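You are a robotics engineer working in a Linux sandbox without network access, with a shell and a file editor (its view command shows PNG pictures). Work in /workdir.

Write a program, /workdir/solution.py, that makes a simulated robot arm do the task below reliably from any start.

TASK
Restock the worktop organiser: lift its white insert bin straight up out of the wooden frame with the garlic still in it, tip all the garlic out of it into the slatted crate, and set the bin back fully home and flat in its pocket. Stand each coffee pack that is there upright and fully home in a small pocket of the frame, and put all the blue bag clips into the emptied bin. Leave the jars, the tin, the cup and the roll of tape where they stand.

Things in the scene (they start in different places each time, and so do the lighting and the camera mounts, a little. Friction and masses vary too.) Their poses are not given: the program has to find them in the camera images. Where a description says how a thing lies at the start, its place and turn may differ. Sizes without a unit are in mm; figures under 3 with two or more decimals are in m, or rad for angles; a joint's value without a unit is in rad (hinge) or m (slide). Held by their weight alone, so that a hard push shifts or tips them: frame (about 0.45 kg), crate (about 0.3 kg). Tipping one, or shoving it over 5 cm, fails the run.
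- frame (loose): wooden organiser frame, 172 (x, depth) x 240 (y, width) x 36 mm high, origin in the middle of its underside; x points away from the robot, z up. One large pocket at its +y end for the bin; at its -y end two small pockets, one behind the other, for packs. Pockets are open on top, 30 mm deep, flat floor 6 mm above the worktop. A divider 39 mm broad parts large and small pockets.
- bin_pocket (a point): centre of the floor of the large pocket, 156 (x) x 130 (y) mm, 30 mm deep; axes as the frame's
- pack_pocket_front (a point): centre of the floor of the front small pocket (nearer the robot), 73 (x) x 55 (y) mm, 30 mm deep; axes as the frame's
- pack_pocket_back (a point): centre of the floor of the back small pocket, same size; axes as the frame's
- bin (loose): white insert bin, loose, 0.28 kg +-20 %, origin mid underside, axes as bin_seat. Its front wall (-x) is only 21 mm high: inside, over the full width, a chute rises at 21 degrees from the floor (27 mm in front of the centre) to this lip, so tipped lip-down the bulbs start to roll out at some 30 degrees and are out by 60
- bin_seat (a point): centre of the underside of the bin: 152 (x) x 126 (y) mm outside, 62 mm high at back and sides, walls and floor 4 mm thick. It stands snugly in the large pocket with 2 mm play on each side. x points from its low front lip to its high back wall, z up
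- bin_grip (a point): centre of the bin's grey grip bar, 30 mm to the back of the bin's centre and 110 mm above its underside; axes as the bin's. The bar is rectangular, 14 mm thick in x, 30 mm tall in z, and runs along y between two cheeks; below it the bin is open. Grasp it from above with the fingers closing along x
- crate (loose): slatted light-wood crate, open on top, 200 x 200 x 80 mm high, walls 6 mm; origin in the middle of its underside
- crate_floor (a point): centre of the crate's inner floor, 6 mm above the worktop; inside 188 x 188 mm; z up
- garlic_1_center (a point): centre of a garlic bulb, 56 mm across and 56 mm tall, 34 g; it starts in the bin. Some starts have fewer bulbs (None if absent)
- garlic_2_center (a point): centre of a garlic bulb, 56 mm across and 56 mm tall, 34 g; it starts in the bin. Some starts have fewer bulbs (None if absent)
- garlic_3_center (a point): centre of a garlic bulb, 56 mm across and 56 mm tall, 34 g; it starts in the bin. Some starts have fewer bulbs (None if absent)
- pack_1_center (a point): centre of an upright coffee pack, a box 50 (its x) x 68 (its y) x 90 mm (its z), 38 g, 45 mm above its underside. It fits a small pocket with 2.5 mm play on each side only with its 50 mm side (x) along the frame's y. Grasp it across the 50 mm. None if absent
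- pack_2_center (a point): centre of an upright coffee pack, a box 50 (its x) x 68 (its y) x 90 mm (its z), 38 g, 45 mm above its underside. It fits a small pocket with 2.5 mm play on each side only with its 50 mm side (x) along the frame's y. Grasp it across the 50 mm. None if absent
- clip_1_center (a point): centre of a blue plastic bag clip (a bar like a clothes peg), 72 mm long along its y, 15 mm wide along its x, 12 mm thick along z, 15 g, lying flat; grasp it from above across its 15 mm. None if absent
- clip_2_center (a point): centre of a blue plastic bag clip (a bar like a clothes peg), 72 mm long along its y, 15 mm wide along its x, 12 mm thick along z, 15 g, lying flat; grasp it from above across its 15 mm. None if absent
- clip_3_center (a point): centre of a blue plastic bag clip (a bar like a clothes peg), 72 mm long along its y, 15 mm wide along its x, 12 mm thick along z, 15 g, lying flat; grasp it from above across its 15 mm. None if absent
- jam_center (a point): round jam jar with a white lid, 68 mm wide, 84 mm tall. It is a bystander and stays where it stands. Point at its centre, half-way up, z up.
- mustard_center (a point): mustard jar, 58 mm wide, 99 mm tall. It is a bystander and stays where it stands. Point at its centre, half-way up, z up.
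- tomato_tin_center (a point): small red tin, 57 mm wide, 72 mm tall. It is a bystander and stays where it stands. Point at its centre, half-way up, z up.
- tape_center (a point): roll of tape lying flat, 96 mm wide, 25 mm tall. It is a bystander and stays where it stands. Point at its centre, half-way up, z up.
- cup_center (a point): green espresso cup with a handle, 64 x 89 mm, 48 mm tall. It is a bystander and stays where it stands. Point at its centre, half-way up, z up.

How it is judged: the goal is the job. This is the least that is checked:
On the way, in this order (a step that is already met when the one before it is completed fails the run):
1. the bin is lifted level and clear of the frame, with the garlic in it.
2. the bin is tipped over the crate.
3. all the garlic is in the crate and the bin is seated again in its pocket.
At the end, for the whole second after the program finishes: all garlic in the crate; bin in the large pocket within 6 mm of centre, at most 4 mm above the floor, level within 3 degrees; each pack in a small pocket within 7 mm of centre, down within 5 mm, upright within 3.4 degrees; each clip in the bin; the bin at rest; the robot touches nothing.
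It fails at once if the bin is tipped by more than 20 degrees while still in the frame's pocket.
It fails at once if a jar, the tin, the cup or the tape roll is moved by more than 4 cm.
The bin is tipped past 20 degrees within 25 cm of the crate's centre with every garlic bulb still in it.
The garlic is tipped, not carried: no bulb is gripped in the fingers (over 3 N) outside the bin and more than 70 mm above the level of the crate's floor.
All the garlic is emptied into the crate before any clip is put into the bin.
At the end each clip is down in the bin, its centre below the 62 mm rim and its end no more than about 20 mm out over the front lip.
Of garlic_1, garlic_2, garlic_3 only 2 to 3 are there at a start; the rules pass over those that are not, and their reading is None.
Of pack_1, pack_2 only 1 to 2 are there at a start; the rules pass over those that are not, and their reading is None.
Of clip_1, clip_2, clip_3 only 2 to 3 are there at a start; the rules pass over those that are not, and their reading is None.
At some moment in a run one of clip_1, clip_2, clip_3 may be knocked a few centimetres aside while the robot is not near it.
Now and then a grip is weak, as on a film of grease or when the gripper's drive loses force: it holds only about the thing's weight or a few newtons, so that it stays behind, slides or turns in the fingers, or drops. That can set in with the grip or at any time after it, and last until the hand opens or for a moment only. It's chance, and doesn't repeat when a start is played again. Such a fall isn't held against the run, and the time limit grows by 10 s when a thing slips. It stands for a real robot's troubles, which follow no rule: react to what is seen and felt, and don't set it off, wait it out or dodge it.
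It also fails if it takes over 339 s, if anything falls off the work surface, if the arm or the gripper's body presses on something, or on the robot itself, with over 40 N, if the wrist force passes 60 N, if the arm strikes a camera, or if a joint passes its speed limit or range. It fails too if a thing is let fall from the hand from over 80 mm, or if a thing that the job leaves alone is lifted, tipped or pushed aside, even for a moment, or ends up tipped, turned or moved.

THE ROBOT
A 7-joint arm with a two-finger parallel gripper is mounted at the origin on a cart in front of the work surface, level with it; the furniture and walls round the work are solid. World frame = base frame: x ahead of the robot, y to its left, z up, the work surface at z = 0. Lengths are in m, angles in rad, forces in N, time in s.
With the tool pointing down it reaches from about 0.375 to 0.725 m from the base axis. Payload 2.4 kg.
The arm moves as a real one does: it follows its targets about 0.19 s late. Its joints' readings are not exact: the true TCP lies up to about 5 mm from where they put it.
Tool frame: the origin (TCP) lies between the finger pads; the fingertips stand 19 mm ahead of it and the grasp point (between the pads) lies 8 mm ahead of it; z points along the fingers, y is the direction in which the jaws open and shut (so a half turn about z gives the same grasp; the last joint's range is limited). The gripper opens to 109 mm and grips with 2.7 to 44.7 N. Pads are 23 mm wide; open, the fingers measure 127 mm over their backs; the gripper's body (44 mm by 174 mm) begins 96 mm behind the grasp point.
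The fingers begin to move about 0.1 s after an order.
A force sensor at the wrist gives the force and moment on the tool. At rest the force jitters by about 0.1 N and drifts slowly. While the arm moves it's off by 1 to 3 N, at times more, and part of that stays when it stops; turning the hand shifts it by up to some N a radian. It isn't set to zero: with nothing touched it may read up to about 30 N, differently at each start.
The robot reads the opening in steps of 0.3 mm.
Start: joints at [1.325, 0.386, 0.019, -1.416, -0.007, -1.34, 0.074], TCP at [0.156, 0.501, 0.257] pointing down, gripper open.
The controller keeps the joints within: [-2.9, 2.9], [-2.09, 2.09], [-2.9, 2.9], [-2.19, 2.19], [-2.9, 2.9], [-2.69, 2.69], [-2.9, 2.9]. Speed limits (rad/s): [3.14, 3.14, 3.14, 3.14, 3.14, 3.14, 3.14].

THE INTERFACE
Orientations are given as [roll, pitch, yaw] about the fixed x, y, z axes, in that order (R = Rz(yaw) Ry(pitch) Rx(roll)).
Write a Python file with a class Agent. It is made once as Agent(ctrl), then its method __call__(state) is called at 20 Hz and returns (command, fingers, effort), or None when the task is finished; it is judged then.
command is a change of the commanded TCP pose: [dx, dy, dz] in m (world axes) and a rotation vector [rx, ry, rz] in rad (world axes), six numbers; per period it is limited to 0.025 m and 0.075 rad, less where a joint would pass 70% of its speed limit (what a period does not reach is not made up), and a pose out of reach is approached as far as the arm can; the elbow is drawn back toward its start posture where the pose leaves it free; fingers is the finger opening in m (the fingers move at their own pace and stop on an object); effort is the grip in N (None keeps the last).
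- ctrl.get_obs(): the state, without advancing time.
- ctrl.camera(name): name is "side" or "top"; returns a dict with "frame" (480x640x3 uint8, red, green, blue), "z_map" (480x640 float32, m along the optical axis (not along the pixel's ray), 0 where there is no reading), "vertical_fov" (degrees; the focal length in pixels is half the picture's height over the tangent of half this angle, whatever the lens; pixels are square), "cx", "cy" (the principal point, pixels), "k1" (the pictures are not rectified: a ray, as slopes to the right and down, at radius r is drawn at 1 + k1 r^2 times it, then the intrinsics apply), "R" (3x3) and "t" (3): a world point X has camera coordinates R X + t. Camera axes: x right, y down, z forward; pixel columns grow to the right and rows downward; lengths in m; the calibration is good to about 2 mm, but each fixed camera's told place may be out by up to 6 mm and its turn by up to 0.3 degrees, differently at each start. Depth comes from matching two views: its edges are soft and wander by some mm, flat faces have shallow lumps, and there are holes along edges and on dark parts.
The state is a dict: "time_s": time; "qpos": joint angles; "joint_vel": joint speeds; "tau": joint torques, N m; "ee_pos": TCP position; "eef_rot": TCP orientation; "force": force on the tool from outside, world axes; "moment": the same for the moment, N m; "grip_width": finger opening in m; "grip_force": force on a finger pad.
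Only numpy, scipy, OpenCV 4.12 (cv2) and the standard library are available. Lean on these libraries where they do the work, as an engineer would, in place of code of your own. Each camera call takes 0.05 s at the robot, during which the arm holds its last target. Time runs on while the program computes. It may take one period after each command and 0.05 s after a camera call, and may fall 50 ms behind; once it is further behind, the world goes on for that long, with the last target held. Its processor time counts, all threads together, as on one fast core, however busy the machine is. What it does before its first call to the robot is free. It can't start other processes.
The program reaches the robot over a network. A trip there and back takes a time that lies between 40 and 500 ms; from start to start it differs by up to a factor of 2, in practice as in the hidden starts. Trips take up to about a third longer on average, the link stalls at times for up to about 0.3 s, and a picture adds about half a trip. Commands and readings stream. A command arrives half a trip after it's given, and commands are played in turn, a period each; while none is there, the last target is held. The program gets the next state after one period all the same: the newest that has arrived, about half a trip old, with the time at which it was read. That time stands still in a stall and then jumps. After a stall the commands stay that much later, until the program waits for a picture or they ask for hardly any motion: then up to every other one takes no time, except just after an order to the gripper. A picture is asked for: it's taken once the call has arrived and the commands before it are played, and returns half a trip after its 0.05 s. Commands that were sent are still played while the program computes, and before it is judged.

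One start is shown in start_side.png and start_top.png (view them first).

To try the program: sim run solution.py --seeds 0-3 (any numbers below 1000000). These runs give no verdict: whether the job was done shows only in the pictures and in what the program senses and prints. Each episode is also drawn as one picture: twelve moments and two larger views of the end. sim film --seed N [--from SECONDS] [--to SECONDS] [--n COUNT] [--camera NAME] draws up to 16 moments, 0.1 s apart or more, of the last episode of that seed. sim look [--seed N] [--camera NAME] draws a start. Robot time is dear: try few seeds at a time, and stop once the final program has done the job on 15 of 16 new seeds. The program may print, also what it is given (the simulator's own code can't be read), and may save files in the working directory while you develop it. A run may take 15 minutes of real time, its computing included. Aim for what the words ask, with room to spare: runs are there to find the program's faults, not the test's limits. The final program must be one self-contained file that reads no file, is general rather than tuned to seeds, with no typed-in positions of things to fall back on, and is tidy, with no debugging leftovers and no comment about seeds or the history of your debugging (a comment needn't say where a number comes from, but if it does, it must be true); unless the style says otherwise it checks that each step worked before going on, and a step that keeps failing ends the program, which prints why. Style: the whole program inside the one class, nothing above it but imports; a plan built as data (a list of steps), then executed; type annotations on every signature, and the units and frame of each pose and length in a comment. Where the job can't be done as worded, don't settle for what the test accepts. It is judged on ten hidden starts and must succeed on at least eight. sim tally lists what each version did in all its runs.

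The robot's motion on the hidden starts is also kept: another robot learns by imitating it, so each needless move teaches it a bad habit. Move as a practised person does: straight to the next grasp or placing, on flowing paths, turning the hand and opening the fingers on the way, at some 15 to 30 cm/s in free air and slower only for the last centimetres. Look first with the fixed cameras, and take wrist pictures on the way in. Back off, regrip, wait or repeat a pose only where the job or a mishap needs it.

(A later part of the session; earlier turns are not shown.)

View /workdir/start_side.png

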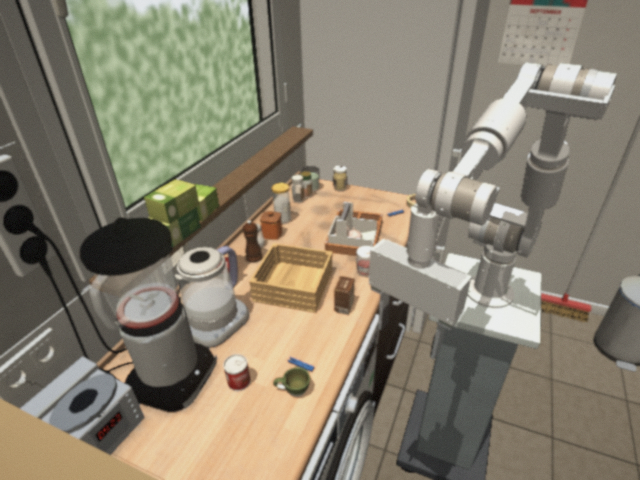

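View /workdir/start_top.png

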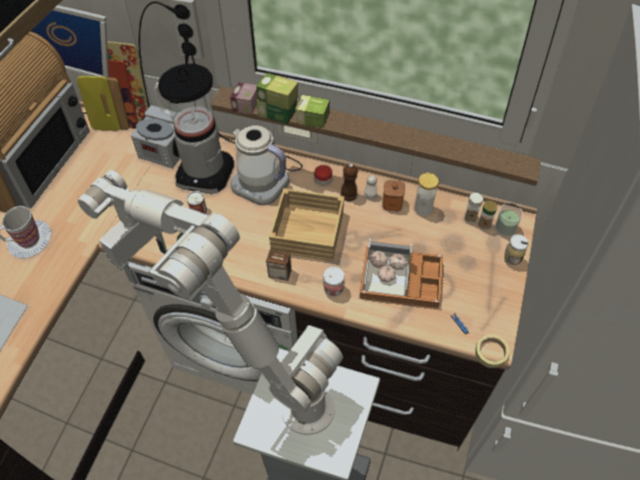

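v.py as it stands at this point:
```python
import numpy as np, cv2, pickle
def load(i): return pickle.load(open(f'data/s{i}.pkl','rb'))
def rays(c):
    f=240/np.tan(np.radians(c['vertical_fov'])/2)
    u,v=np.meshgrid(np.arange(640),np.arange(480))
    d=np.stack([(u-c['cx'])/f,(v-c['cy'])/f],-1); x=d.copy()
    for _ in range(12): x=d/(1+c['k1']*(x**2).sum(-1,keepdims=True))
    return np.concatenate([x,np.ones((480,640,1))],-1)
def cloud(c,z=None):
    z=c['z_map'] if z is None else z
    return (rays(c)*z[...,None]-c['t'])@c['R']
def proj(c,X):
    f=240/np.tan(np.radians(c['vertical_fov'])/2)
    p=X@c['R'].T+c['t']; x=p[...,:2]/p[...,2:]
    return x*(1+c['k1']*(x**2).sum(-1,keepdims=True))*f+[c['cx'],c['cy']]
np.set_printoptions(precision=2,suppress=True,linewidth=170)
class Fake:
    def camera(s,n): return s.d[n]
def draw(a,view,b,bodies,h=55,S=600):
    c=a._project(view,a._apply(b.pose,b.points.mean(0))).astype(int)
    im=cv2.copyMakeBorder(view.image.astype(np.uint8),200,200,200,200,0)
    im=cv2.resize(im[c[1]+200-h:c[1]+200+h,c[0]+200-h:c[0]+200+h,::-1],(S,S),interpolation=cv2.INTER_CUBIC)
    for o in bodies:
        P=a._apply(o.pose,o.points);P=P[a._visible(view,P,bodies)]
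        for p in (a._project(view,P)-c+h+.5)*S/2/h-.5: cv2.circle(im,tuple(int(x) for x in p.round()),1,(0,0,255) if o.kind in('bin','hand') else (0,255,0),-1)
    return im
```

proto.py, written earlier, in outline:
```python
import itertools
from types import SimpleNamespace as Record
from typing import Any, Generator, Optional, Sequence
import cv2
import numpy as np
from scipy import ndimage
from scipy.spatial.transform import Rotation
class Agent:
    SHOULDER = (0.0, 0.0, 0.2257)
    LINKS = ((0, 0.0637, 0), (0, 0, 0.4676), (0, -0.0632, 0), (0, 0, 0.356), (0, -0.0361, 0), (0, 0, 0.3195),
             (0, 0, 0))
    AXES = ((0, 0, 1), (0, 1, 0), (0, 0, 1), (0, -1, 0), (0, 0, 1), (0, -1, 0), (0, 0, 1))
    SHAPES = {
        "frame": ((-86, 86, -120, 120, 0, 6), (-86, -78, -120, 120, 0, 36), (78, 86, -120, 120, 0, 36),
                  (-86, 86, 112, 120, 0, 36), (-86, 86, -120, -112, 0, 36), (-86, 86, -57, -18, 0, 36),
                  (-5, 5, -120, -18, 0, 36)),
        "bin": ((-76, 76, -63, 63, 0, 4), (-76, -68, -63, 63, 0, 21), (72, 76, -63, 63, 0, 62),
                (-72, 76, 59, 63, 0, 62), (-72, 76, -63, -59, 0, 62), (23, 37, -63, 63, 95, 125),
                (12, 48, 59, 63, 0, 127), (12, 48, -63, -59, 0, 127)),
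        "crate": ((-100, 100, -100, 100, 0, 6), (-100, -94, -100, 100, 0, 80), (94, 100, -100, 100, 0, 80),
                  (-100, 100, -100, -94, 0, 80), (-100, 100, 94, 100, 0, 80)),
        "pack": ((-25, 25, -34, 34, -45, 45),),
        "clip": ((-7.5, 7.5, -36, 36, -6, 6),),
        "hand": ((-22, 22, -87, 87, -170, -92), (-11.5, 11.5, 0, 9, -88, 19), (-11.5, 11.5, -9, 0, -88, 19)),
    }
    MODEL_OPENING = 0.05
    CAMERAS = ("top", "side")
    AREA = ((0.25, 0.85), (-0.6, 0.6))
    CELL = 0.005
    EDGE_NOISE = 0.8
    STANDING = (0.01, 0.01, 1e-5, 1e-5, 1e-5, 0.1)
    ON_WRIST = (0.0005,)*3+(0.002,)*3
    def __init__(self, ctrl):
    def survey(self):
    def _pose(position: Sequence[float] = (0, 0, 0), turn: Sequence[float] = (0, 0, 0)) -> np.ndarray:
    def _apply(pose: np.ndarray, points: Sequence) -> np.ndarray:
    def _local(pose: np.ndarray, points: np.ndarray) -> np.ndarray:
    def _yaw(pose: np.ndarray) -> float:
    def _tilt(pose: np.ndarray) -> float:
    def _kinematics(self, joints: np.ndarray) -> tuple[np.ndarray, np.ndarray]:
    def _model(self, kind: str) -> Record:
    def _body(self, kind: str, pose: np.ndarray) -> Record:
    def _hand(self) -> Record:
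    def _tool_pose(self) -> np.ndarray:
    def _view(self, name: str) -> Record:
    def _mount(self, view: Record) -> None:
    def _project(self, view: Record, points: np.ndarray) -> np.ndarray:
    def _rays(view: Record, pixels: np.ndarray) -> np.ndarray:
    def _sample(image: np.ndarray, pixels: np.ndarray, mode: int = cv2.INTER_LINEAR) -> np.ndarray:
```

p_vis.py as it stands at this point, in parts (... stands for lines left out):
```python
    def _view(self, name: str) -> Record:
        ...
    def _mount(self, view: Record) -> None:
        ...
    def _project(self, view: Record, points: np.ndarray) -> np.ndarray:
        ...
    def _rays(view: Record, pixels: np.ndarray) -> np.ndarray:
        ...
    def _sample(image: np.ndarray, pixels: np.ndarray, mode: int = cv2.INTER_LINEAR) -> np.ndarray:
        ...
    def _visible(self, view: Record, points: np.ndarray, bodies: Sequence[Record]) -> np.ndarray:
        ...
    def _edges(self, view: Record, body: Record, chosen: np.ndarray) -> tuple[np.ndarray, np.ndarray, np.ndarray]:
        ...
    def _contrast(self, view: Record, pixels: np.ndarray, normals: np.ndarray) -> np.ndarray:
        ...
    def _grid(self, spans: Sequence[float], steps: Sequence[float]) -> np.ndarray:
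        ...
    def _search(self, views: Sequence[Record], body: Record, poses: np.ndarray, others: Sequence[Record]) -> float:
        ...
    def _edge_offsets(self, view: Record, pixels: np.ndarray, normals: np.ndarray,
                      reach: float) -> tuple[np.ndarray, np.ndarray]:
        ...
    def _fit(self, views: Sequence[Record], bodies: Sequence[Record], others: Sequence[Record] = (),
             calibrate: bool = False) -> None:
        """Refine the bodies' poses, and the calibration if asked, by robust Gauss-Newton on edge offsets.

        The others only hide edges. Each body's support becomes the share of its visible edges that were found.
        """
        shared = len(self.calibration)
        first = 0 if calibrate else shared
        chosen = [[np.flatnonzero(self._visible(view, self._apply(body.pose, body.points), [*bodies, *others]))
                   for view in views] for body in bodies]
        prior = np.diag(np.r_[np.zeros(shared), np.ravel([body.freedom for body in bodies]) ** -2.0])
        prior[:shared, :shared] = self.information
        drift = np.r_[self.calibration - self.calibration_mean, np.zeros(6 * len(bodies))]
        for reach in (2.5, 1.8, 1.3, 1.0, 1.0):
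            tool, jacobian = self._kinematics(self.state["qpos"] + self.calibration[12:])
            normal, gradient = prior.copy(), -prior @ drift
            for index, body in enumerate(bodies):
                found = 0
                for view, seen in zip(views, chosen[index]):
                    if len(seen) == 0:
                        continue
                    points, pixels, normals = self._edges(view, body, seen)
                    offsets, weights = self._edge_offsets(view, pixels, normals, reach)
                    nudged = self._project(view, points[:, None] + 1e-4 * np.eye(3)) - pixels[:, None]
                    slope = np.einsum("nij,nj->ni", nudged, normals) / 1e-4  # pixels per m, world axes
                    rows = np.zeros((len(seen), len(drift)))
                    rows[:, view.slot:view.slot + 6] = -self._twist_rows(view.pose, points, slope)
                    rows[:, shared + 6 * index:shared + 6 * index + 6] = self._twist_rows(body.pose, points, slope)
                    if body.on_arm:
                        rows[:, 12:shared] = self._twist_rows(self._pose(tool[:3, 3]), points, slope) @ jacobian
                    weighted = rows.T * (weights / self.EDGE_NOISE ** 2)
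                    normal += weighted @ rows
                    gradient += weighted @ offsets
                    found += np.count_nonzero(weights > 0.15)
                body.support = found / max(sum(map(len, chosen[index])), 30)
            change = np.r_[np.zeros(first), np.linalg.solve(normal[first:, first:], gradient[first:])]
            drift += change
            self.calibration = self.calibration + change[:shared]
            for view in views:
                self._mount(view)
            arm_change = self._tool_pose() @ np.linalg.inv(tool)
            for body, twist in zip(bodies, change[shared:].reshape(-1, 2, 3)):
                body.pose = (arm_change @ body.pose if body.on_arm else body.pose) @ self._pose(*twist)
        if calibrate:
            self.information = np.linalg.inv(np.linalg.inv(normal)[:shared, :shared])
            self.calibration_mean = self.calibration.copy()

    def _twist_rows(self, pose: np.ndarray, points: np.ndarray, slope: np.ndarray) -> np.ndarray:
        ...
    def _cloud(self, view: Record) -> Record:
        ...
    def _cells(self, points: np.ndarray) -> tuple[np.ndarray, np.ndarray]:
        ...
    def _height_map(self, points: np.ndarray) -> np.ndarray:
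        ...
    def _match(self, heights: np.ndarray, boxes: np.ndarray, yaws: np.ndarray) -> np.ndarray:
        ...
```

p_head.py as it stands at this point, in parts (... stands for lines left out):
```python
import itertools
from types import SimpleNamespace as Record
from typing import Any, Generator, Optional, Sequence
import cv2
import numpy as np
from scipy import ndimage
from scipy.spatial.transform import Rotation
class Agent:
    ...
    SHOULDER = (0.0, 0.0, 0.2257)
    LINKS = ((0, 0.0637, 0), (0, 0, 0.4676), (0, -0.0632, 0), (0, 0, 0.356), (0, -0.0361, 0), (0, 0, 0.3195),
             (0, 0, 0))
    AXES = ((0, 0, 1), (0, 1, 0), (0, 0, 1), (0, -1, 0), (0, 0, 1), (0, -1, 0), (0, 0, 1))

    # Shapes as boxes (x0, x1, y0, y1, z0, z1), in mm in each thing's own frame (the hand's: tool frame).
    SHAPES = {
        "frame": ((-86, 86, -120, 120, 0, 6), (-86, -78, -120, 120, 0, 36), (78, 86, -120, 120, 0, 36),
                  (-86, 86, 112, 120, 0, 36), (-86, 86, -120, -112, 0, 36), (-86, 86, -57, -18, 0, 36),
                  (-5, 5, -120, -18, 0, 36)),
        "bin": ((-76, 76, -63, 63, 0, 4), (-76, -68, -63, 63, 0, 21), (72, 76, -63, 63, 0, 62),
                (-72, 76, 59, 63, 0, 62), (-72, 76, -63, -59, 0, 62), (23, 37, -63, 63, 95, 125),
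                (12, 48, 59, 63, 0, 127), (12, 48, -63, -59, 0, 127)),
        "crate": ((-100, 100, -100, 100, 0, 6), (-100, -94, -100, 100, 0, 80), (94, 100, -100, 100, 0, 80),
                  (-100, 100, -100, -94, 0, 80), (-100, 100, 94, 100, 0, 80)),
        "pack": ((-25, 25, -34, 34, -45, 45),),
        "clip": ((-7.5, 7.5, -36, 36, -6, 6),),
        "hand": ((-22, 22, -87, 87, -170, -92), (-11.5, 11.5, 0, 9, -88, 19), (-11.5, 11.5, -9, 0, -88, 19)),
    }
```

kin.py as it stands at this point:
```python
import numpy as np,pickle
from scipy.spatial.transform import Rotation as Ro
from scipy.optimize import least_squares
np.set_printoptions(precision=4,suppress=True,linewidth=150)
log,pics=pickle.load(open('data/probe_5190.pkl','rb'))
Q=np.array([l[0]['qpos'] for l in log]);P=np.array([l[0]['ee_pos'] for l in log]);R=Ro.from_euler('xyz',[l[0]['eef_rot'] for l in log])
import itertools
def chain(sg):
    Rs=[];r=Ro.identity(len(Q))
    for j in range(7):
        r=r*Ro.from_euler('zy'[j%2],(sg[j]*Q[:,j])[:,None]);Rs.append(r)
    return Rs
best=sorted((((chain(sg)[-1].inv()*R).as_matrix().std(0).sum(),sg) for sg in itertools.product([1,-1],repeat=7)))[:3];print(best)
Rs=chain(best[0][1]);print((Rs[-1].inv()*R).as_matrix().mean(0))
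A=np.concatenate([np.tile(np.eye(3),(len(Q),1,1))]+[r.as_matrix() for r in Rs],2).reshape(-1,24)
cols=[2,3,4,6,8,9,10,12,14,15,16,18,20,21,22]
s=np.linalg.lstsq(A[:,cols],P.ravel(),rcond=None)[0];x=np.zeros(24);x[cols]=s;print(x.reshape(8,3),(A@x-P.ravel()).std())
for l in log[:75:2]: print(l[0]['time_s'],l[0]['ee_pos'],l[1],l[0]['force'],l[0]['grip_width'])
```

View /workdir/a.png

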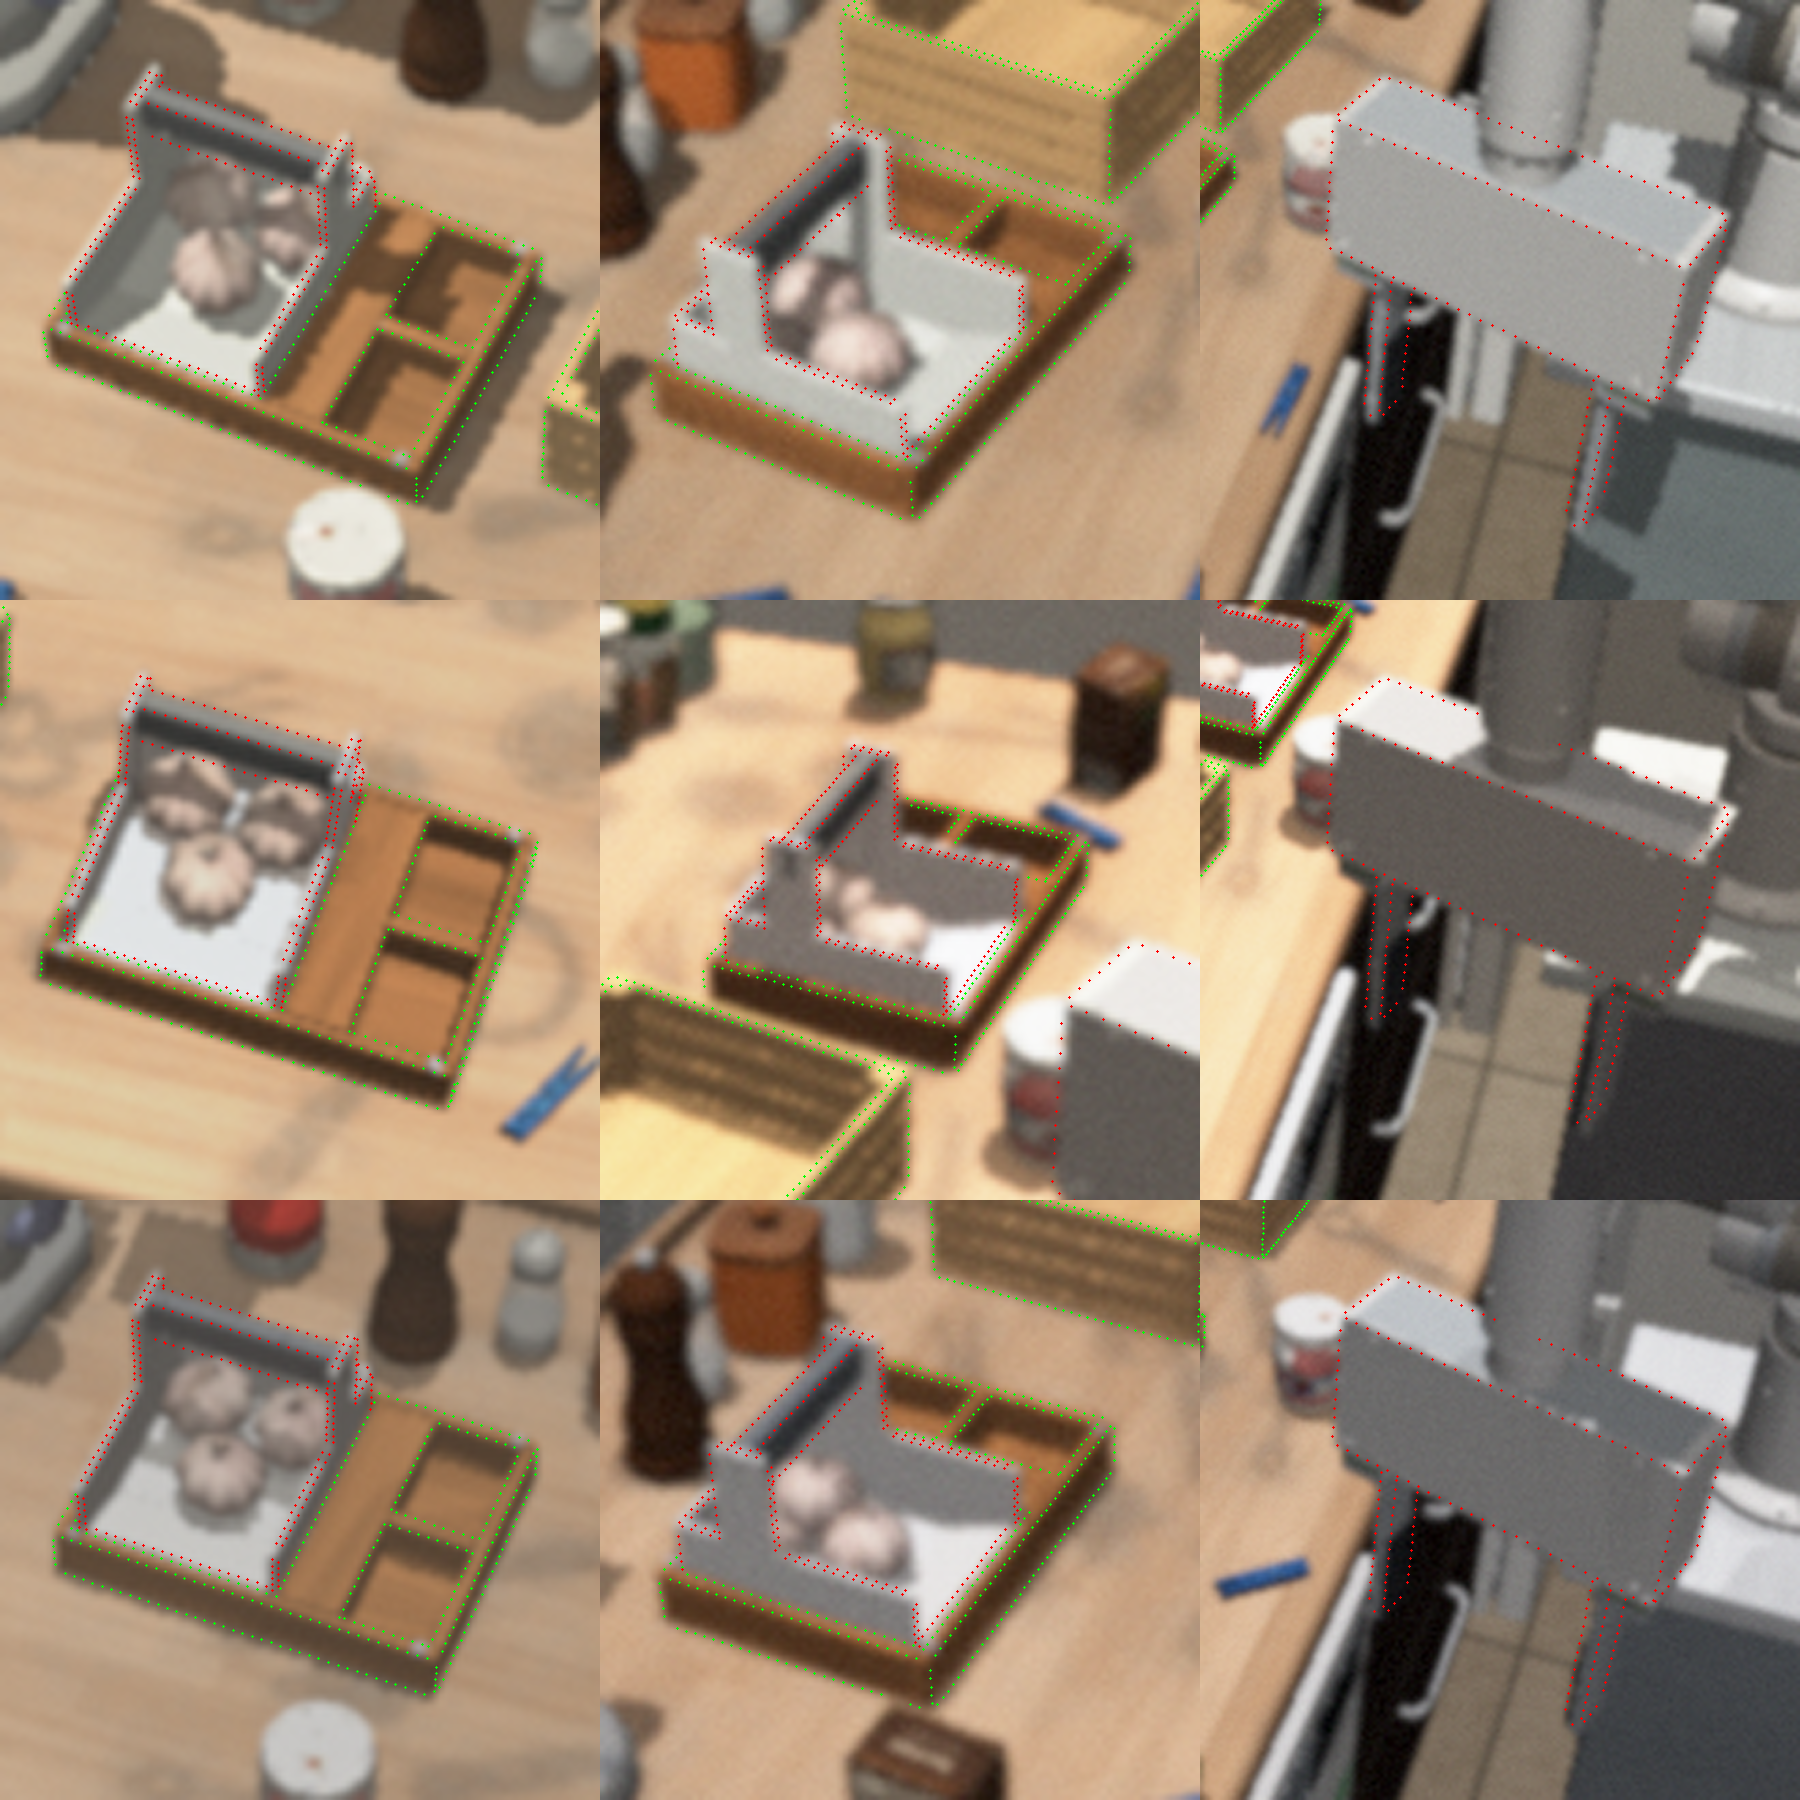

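```bash
cd /workdir; sed -i 's/(-22, 22, -87, 87, -170, -92)/(-22, 22, -87, 87, -166, -88)/; s/(12, 48, 59, 63, 0, 127), (12, 48, -63, -59, 0, 127)/(14, 46, 59, 63, 0, 128), (14, 46, -63, -59, 0, 128)/' p_head.py; cat p_head.py p_tmp.py p_geo.py p_vis.py > proto.py
cat > t2.py <<'E'
from v import *
from proto import Agent
import io,contextlib,collections
D=collections.defaultdict(list)
def acc(a,views,B):
    for b in B:
        for v in views:
            ch=np.flatnonzero(a._visible(v,a._apply(b.pose,b.points),B))
            if not len(ch): continue
            P,px,n=a._edges(v,b,ch);o,w=a._edge_offsets(v,px,n,2.)
            sl=np.einsum('nij,nj->ni',a._project(v,P[:,None]+1e-3*np.eye(3))-px[:,None],n)@b.pose[:3,:3]
            D[b.kind].append(np.c_[a.models[b.kind].points[ch]*1000,sl*(1-b.directions[ch]),o,w])
for i in range(8):
    d=load(i);f=Fake();f.d={n:d[n][0] for n in('top','side')};a=Agent(f);a.state=d['st']
    with contextlib.redirect_stdout(io.StringIO()): views,B=a.survey()
    print(i,a.calibration[12:]*1000,(a._tool_pose()[:3,3]-a.state['ee_pos'])*1000);acc(a,views,B)
for fn in('5190','5790'):
    log,pics=pickle.load(open(f'data/probe_{fn}.pkl','rb'));f=Fake();a=Agent(f)
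    for k,(st,t,s) in enumerate(pics):
        f.d={'top':t,'side':s};a.state=st
        if k==0: views,B=a.survey()
        else:
            views=[a._view(n) for n in a.CAMERAS];B=[a.frame,a.crate,a.bin,a._hand()];a._fit(views,B,calibrate=True);acc(a,views,B[3:])
        print(k,a.calibration[12:]*1000,(a._tool_pose()[:3,3]-st['ee_pos'])*1000,(B[3].pose-a._tool_pose())[:3,3]*1000,a.frame.pose[:2,3]*1000,round(B[3].support,2))
for k,v in D.items():
    v=np.vstack(v);bx=a.models[k].boxes*1000;keys=[(ax,c) for ax in range(3) for c in np.unique(bx[:,ax].round(2))]
    A=np.stack([(abs(v[:,ax]-c)<.01)*v[:,3+ax] for ax,c in keys],1);N=(A.T*v[:,7])@A+.3*np.eye(len(keys));s=np.linalg.solve(N,(A.T*v[:,7])@v[:,6])
    print(k,' '.join(f"{'xyz'[ax]}{c:g}:{x:+.1f}" for (ax,c),x in zip(keys,s)))
E
python3 t2.py
```

```text
0 [-2.39 -7.51 -1.88  4.3   0.09 -0.11 -0.35] [2.31 0.64 5.46]
1 [-0.8  -6.58 -0.77  7.03 -0.31  1.57  0.89] [1.54 2.69 5.91]
2 [-2.94 -6.84 -2.51  6.35 -1.3   1.3   0.17] [3.59 1.59 5.9 ]
3 [-1.14 -6.7  -1.66  3.09 -0.86 -1.05  0.19] [1.71 0.09 4.63]
4 [-0.42 -8.16 -1.1   1.97  0.51 -2.09  0.33] [ 0.49 -0.41  4.94]
5 [ -1.42 -10.33  -3.1    4.51  -1.85  -0.72   1.84] [2.9  0.22 7.12]
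6 [-0.85 -4.62 -1.32  4.09 -1.37  0.45  0.63] [1.78 1.09 3.9 ]
7 [-0.93 -7.19 -0.84  4.69  0.36  0.06  0.12] [1.1  1.31 5.38]
coarse err [(array([-6.,  1.]), -0.03), (array([-9.,  1.]), -0.03)]
shift [0. 2.] [7.99 2.35 9.17]
0 [-2.94 -6.84 -2.51  6.35 -1.3   1.3   0.17] [3.59 1.59 5.9 ] [0.18 0.08 0.38] [550.19 151.43] 0.62
1 [-1.95 -8.2  -2.16  5.35 -1.58 -1.27 -0.47] [ 2.89 -1.02  6.55] [-0.16  0.14  0.26] [549.21 150.05] 0.53
2 [-1.96 -7.77 -1.99  5.7  -2.08 -1.93 -1.26] [ 2.69 -2.17  6.98] [ 0.07 -0.12  0.07] [549.09 150.36] 0.68
3 [-1.67 -7.64 -2.18  6.74 -2.21 -2.58 -1.56] [ 2.6  -2.1   6.61] [ 0.19 -0.31  0.43] [549.11 150.75] 0.51
4 [-1.43 -8.28 -1.56  6.77 -1.57 -3.86 -1.5 ] [ 0.95 -2.55  7.43] [0.34 0.18 0.4 ] [548.9  150.97] 0.63
5 [-1.45 -8.53 -1.15  6.82 -1.73 -4.11 -1.44] [ 1.52 -2.47  7.4 ] [0.23 0.09 0.24] [548.52 151.08] 0.65
6 [-1.63 -8.97 -1.17  6.31 -1.75 -3.57 -1.47] [ 0.89 -2.11  7.96] [-0.43  0.19 -0.04] [548.54 150.92] 0.37
7 [-0.7  -9.29 -3.5   4.8  -0.19 -0.53 -2.2 ] [ 1.03 -2.69  6.21] [-0.57 -0.89 -0.63] [548.98 150.9 ] 0.36
8 [-0.78 -9.05 -3.59  5.25 -0.22 -0.56 -2.35] [ 1.27 -2.7   5.3 ] [-0.44 -0.46 -0.07] [549.15 150.86] 0.28
coarse err [(array([-3.,  0.]), 0.03), (array([-9., -2.]), -0.03)]
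shift [-2.  2.] [ 0.18 -7.27  9.2 ]
0 [ -1.42 -10.33  -3.1    4.51  -1.85  -0.72   1.84] [2.9  0.22 7.12] [-0.08 -0.17  0.46] [ 501.01 -129.89] 0.54
1 [ -1.18 -11.87  -2.75   5.27  -1.17  -1.74   1.74] [ 2.55 -0.97  8.58] [ 0.07 -0.01  0.5 ] [ 500.45 -130.4 ] 0.52
2 [ -2.21 -11.81  -2.28   6.76  -1.3   -2.05   0.61] [ 3.19 -2.08  9.87] [ 0.15 -0.46  0.46] [ 500.92 -129.83] 0.55
3 [ -2.04 -12.03  -2.59   7.18  -1.9   -3.46  -0.2 ] [ 2.68 -2.36  9.17] [-0.19 -0.21  0.57] [ 501.1  -129.87] 0.52
4 [ -1.86 -12.98  -2.32   6.72  -1.36  -5.54  -0.29] [ 0.31 -2.92 10.29] [0.09 0.47 0.49] [ 500.16 -129.87] 0.68
5 [ -2.21 -13.35  -1.53   7.16  -1.17  -6.32  -0.25] [ 0.97 -2.97 10.35] [0.24 0.06 0.56] [ 500.34 -130.2 ] 0.49
6 [ -2.33 -13.56  -1.41   7.16  -1.17  -6.07  -0.48] [ 0.35 -2.31 10.78] [-0.11  0.02  0.12] [ 500.4  -130.03] 0.37
7 [ -1.89 -13.91  -2.45   6.02  -0.63  -4.56  -0.71] [ 1.22 -1.69  8.67] [-0.32 -0.28 -0.47] [ 499.93 -129.9 ] 0.28
8 [ -1.67 -14.11  -2.55   5.61  -1.48  -4.26  -0.61] [ 0.23 -2.06  7.11] [-0.69 -0.14 -0.53] [ 500.26 -130.11] 0.36
frame x-86:+0.1 x-78:-0.6 x-5:-0.0 x5:+0.5 x78:+0.6 x86:-1.3 y-120:+0.1 y-112:-0.5 y-57:+0.4 y-18:+0.1 y112:+0.7 y120:-0.5 z0:+0.6 z6:+0.0 z36:-0.3
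crate x-100:+0.4 x-94:-0.7 x94:+1.1 x100:-0.5 y-100:+0.3 y-94:-0.9 y94:+0.4 y100:-0.9 z0:-0.1 z6:+0.0 z80:-0.8
bin x-76:+0.1 x-72:-1.3 x-68:-2.0 x14:-0.6 x23:+1.5 x37:+0.7 x46:+1.2 x72:-0.1 x76:-0.7 y-63:+0.1 y-59:-0.6 y59:+0.4 y63:-0.5 z0:+0.3 z4:+0.0 z21:-2.3 z62:-0.1 z95:+1.4 z125:-0.8 z128:-1.0
hand x-22:-0.1 x-11.5:-0.4 x11.5:+0.0 x22:+0.4 y-87:-0.1 y-34:-0.1 y-25:-0.6 y25:+0.3 y34:-0.1 y87:-0.2 z-166:-1.1 z-88:+0.4 z19:+1.7
```

```bash
cd /workdir; sed -i 's/(-22, 22, -87, 87, -166, -88)/(-22, 22, -87, 87, -173, -94)/; s/(14, 46, 59, 63, 0, 128), (14, 46, -63, -59, 0, 128)/(13, 47, 59, 63, 0, 127), (13, 47, -63, -59, 0, 127)/; s/(-76, -68, -63, 63, 0, 21)/(-76, -72, -63, 63, 0, 21)/' p_head.py; cat p_head.py p_tmp.py p_geo.py p_vis.py > proto.py
cat >> t2.py <<'E'
ims=[]
log,pics=pickle.load(open(f'data/probe_5190.pkl','rb'));f=Fake();a=Agent(f)
for k,(st,t,s) in enumerate(pics[:5]):
    f.d={'top':t,'side':s};a.state=st
    if k==0: views,B=a.survey()
    else: views=[a._view(n) for n in a.CAMERAS];B=[a.frame,a.crate,a.bin,a._hand()];a._fit(views,B,calibrate=True)
    h=a._hand();h.points=np.array([[0,0,-.04]])
    ims.append(draw(a,views[k<4],h,B,45 if k==0 else 30))
ims.append(draw(a,views[1],B[2],[],30))
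cv2.imwrite('a.png',np.vstack([np.hstack(ims[:3]),np.hstack(ims[3:])]))
E
python3 t2.py
```

View /workdir/a.png

```text
0 [-2.14 -2.08 -1.5   0.85 -0.15 -0.14 -0.53] [ 1.82 -0.43  1.4 ]
1 [-0.96 -0.42 -0.47  2.46 -0.04  0.49  0.5 ] [0.95 0.84 1.05]
2 [-2.62 -1.54 -2.03  3.04 -1.46  1.01 -0.06] [2.98 0.54 1.95]
3 [-0.83 -1.65 -1.07 -0.3  -0.69 -1.28 -0.14] [ 0.95 -0.96  0.78]
4 [-0.11 -3.12 -0.66 -1.23  0.27 -1.88  0.04] [-0.02 -1.3   1.18]
5 [-1.33 -4.62 -2.16  0.59 -0.63 -0.59  1.2 ] [ 1.77 -0.78  2.68]
6 [-1.05  1.59 -1.03  0.1  -0.96  0.66  0.61] [ 1.32 -0.15 -0.77]
7 [-0.48 -1.55 -0.2   1.1   0.27  0.66 -0.22] [0.37 0.47 1.16]
coarse err [(array([-6.,  1.]), -0.03), (array([-9.,  1.]), -0.03)]
shift [0. 2.] [7.96 2.34 2.27]
0 [-2.62 -1.54 -2.03  3.04 -1.46  1.01 -0.06] [2.98 0.54 1.95] [0.18 0.11 0.13] [549.96 151.  ] 0.67
1 [-1.91 -2.03 -1.66  2.08 -1.46 -0.71 -0.31] [ 1.82 -1.52  1.94] [-0.11  0.13  0.01] [549.07 149.98] 0.63
2 [-2.15 -0.87 -1.07  2.45 -1.5  -0.38 -1.09] [ 1.49 -1.98  1.47] [ 0.16 -0.11 -0.22] [548.89 150.58] 0.77
3 [-1.9  -0.63 -0.99  3.29 -1.75 -0.76 -1.58] [ 1.37 -1.8   1.53] [ 0.19 -0.29  0.21] [548.84 151.04] 0.56
4 [-1.72 -0.84 -0.41  3.29 -1.3  -1.42 -1.58] [ 0.24 -1.81  1.66] [0.29 0.11 0.08] [548.72 151.3 ] 0.66
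5 [-1.67 -0.88 -0.29  3.3  -1.41 -1.54 -1.68] [ 0.67 -1.76  1.65] [0.11 0.04 0.02] [548.47 151.35] 0.69
6 [-1.81 -1.21 -0.23  2.7  -1.74 -1.52 -1.9 ] [ 0.3  -1.61  1.76] [-0.57  0.18 -0.09] [548.41 151.18] 0.53
7 [-1.21 -0.98 -2.45  2.54  0.3   0.65 -2.26] [ 0.44 -2.6   1.55] [-0.7  -1.01  0.03] [549.06 151.16] 0.56
8 [-1.1  -0.82 -2.64  2.77 -0.02  0.59 -2.12] [ 0.95 -2.56  1.23] [-0.67 -0.49 -0.3 ] [549.23 151.12] 0.6
coarse err [(array([-3.,  0.]), 0.03), (array([-9., -2.]), -0.03)]
shift [-2.  2.] [ 0.17 -7.27  4.6 ]
0 [-1.33 -4.62 -2.16  0.59 -0.63 -0.59  1.2 ] [ 1.77 -0.78  2.68] [-0.05 -0.19  0.14] [ 500.1  -129.78] 0.54
1 [-1.36 -5.7  -1.77  1.27  0.47 -0.79  1.28] [ 1.   -1.1   3.65] [ 0.06 -0.01  0.38] [ 499.62 -130.1 ] 0.58
2 [-2.67 -4.98 -1.06  2.89  0.55 -0.62  0.08] [ 1.62 -1.62  4.12] [ 0.21 -0.51  0.31] [ 500.21 -129.34] 0.62
3 [-2.72 -5.11 -1.4   3.06 -0.06 -1.46 -0.94] [ 1.21 -1.95  3.87] [-0.27 -0.26  0.44] [ 500.6  -129.55] 0.6
4 [-2.73 -5.66 -1.2   2.67  0.32 -2.68 -1.11] [-0.47 -2.08  4.36] [-0.    0.31  0.22] [ 499.96 -129.53] 0.72
5 [-3.15 -6.11 -0.4   2.92  0.5  -3.18 -1.11] [ 0.01 -2.1   4.55] [0.14 0.08 0.58] [ 500.16 -129.89] 0.55
6 [-3.41 -6.57 -0.2   2.27  0.09 -3.04 -1.39] [-0.55 -1.96  4.59] [-0.61  0.23  0.07] [ 500.22 -129.93] 0.61
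7 [-2.68 -6.3  -2.27  2.23  1.79 -1.64 -1.84] [-0.04 -2.44  3.63] [-0.27 -0.91 -0.19] [ 499.98 -129.68] 0.46
8 [-2.54 -5.74 -2.66  3.03  1.68 -1.98 -1.59] [ 0.28 -2.47  3.28] [-0.42 -0.72 -0.04] [ 500.48 -129.87] 0.53
frame x-86:+0.1 x-78:-0.6 x-5:+0.1 x5:+0.5 x78:+0.7 x86:-1.3 y-120:+0.1 y-112:-0.6 y-57:+0.4 y-18:+0.1 y112:+0.7 y120:-0.4 z0:+0.4 z6:+0.0 z36:-0.4
crate x-100:+0.4 x-94:-0.6 x94:+1.0 x100:-0.5 y-100:+0.3 y-94:-0.8 y94:+0.5 y100:-0.9 z0:-0.2 z6:+0.0 z80:-0.9
bin x-76:-0.2 x-72:-1.7 x13:-0.3 x23:+1.4 x37:+0.6 x47:+0.7 x72:-0.5 x76:-0.6 y-63:+0.2 y-59:-0.6 y59:+0.4 y63:-0.5 z0:+0.3 z4:+0.0 z21:+1.0 z62:-0.1 z95:+1.3 z125:-1.1 z127:-0.6
hand x-22:-0.2 x-11.5:-0.2 x11.5:-0.0 x22:+0.2 y-87:-0.1 y-34:-0.2 y-25:-0.4 y25:+0.4 y34:-0.0 y87:+0.1 z-173:-0.7 z-94:+0.6 z-88:-0.7 z19:+1.3
coarse err [(array([-6.,  1.]), -0.03), (array([-9.,  1.]), -0.03)]
shift [0. 2.] [7.96 2.34 2.27]
```

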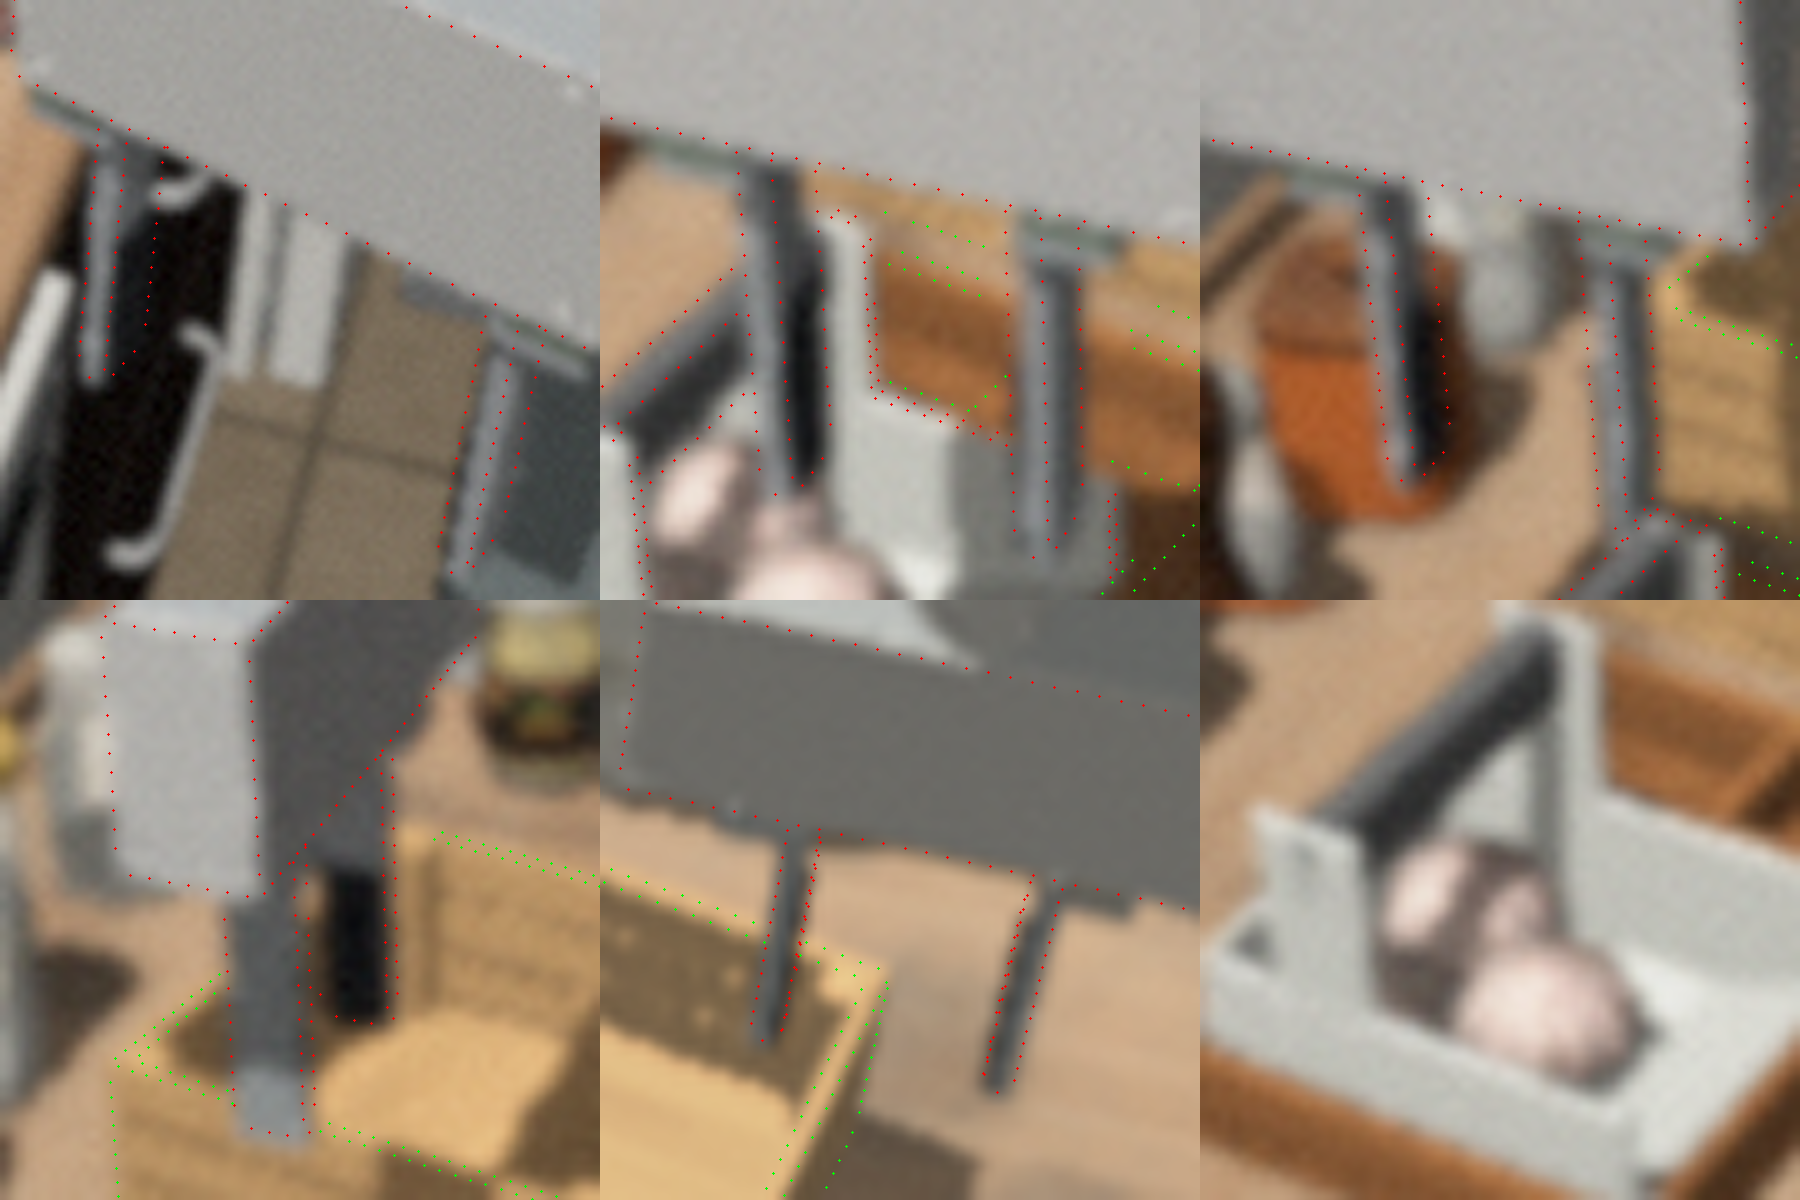

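```bash
cd /workdir; sed -i 's/(-22, 22, -87, 87, -173, -94)/(-22, 22, -87, 87, -174, -94.5)/' p_head.py; cat p_head.py p_tmp.py p_geo.py p_vis.py > proto.py
cat > t3.py <<'E'
from v import *
from proto import Agent
import io,contextlib
rows=[]
for i in (0,2,4,5,6):
    d=load(i);f=Fake();f.d={n:d[n][0] for n in('top','side')};a=Agent(f);a.state=d['st']
    with contextlib.redirect_stdout(io.StringIO()): views,B=a.survey()
    P=np.vstack([a._cloud(v).points for v in views]);C=np.vstack([a._cloud(v).colours for v in views])
    H=a._height_map(P);im=cv2.applyColorMap(np.clip(H/.3*255,0,255).astype(np.uint8),cv2.COLORMAP_TURBO)
    o=np.argsort(P[:,2]);o=o[P[o,2]<.2];col=np.zeros_like(im);col[a._cells(P[o])]=np.clip(C[o]*[200,160,125],0,255)[:,::-1]
    m=col//4
    m[a._cells(P[(C[:,2]>2*C[:,0])&(C[:,2]>.5)&(P[:,2]<.06)])]=255,100,0
    m[a._cells(P[(C.max(1)<.75)&(C[:,0]>.93*C[:,1])&(P[:,2]>.06)&(P[:,2]<.105)])]=0,0,255
    m[a._cells(P[(C[:,0]>.85*C[:,1])&(C[:,2]>1.1*C[:,1])&(C[:,1]>.6)&(P[:,2]>.025)&(P[:,2]<.08)])]=0,255,0
    rows.append(np.hstack([cv2.resize(x[::-1,::-1],None,fx=2.7,fy=2.7,interpolation=0) for x in(im,col,m)]))
    for v in views:
        c=a._cloud(v);L=a._local(a.bin.pose,c.points)
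        k=(abs(L[:,1])<.045)&(abs(L[:,0]+.055)<.01)&(L[:,2]<.04);g=(abs(L[:,1])<.015)&(abs(L[:,0]+.005)<.015)&(L[:,2]<.07)
        print(i,v.name,'bin',np.median(c.colours[k],0),'garlic',np.median(c.colours[g],0))
cv2.imwrite('a.png',np.vstack(rows))
E
python3 t3.py
```

View /workdir/a.png

```text
0 top bin [1.17 1.39 1.65] garlic [0.94 1.   1.17]
0 side bin [1.18 1.45 1.75] garlic [1.11 1.23 1.46]
2 top bin [1.11 1.34 1.6 ] garlic [0.85 0.9  1.03]
2 side bin [1.14 1.38 1.68] garlic [1.21 1.31 1.57]
4 top bin [1.06 1.27 1.58] garlic [1.   1.06 1.24]
4 side bin [1.1  1.34 1.64] garlic [1.02 1.09 1.3 ]
5 top bin [1.04 1.27 1.62] garlic [0.96 1.02 1.18]
5 side bin [1.01 1.15 1.48] garlic [1.   1.08 1.28]
6 top bin [1.1  1.3  1.57] garlic [0.93 0.99 1.15]
6 side bin [1.13 1.37 1.69] garlic [1.06 1.17 1.39]
```

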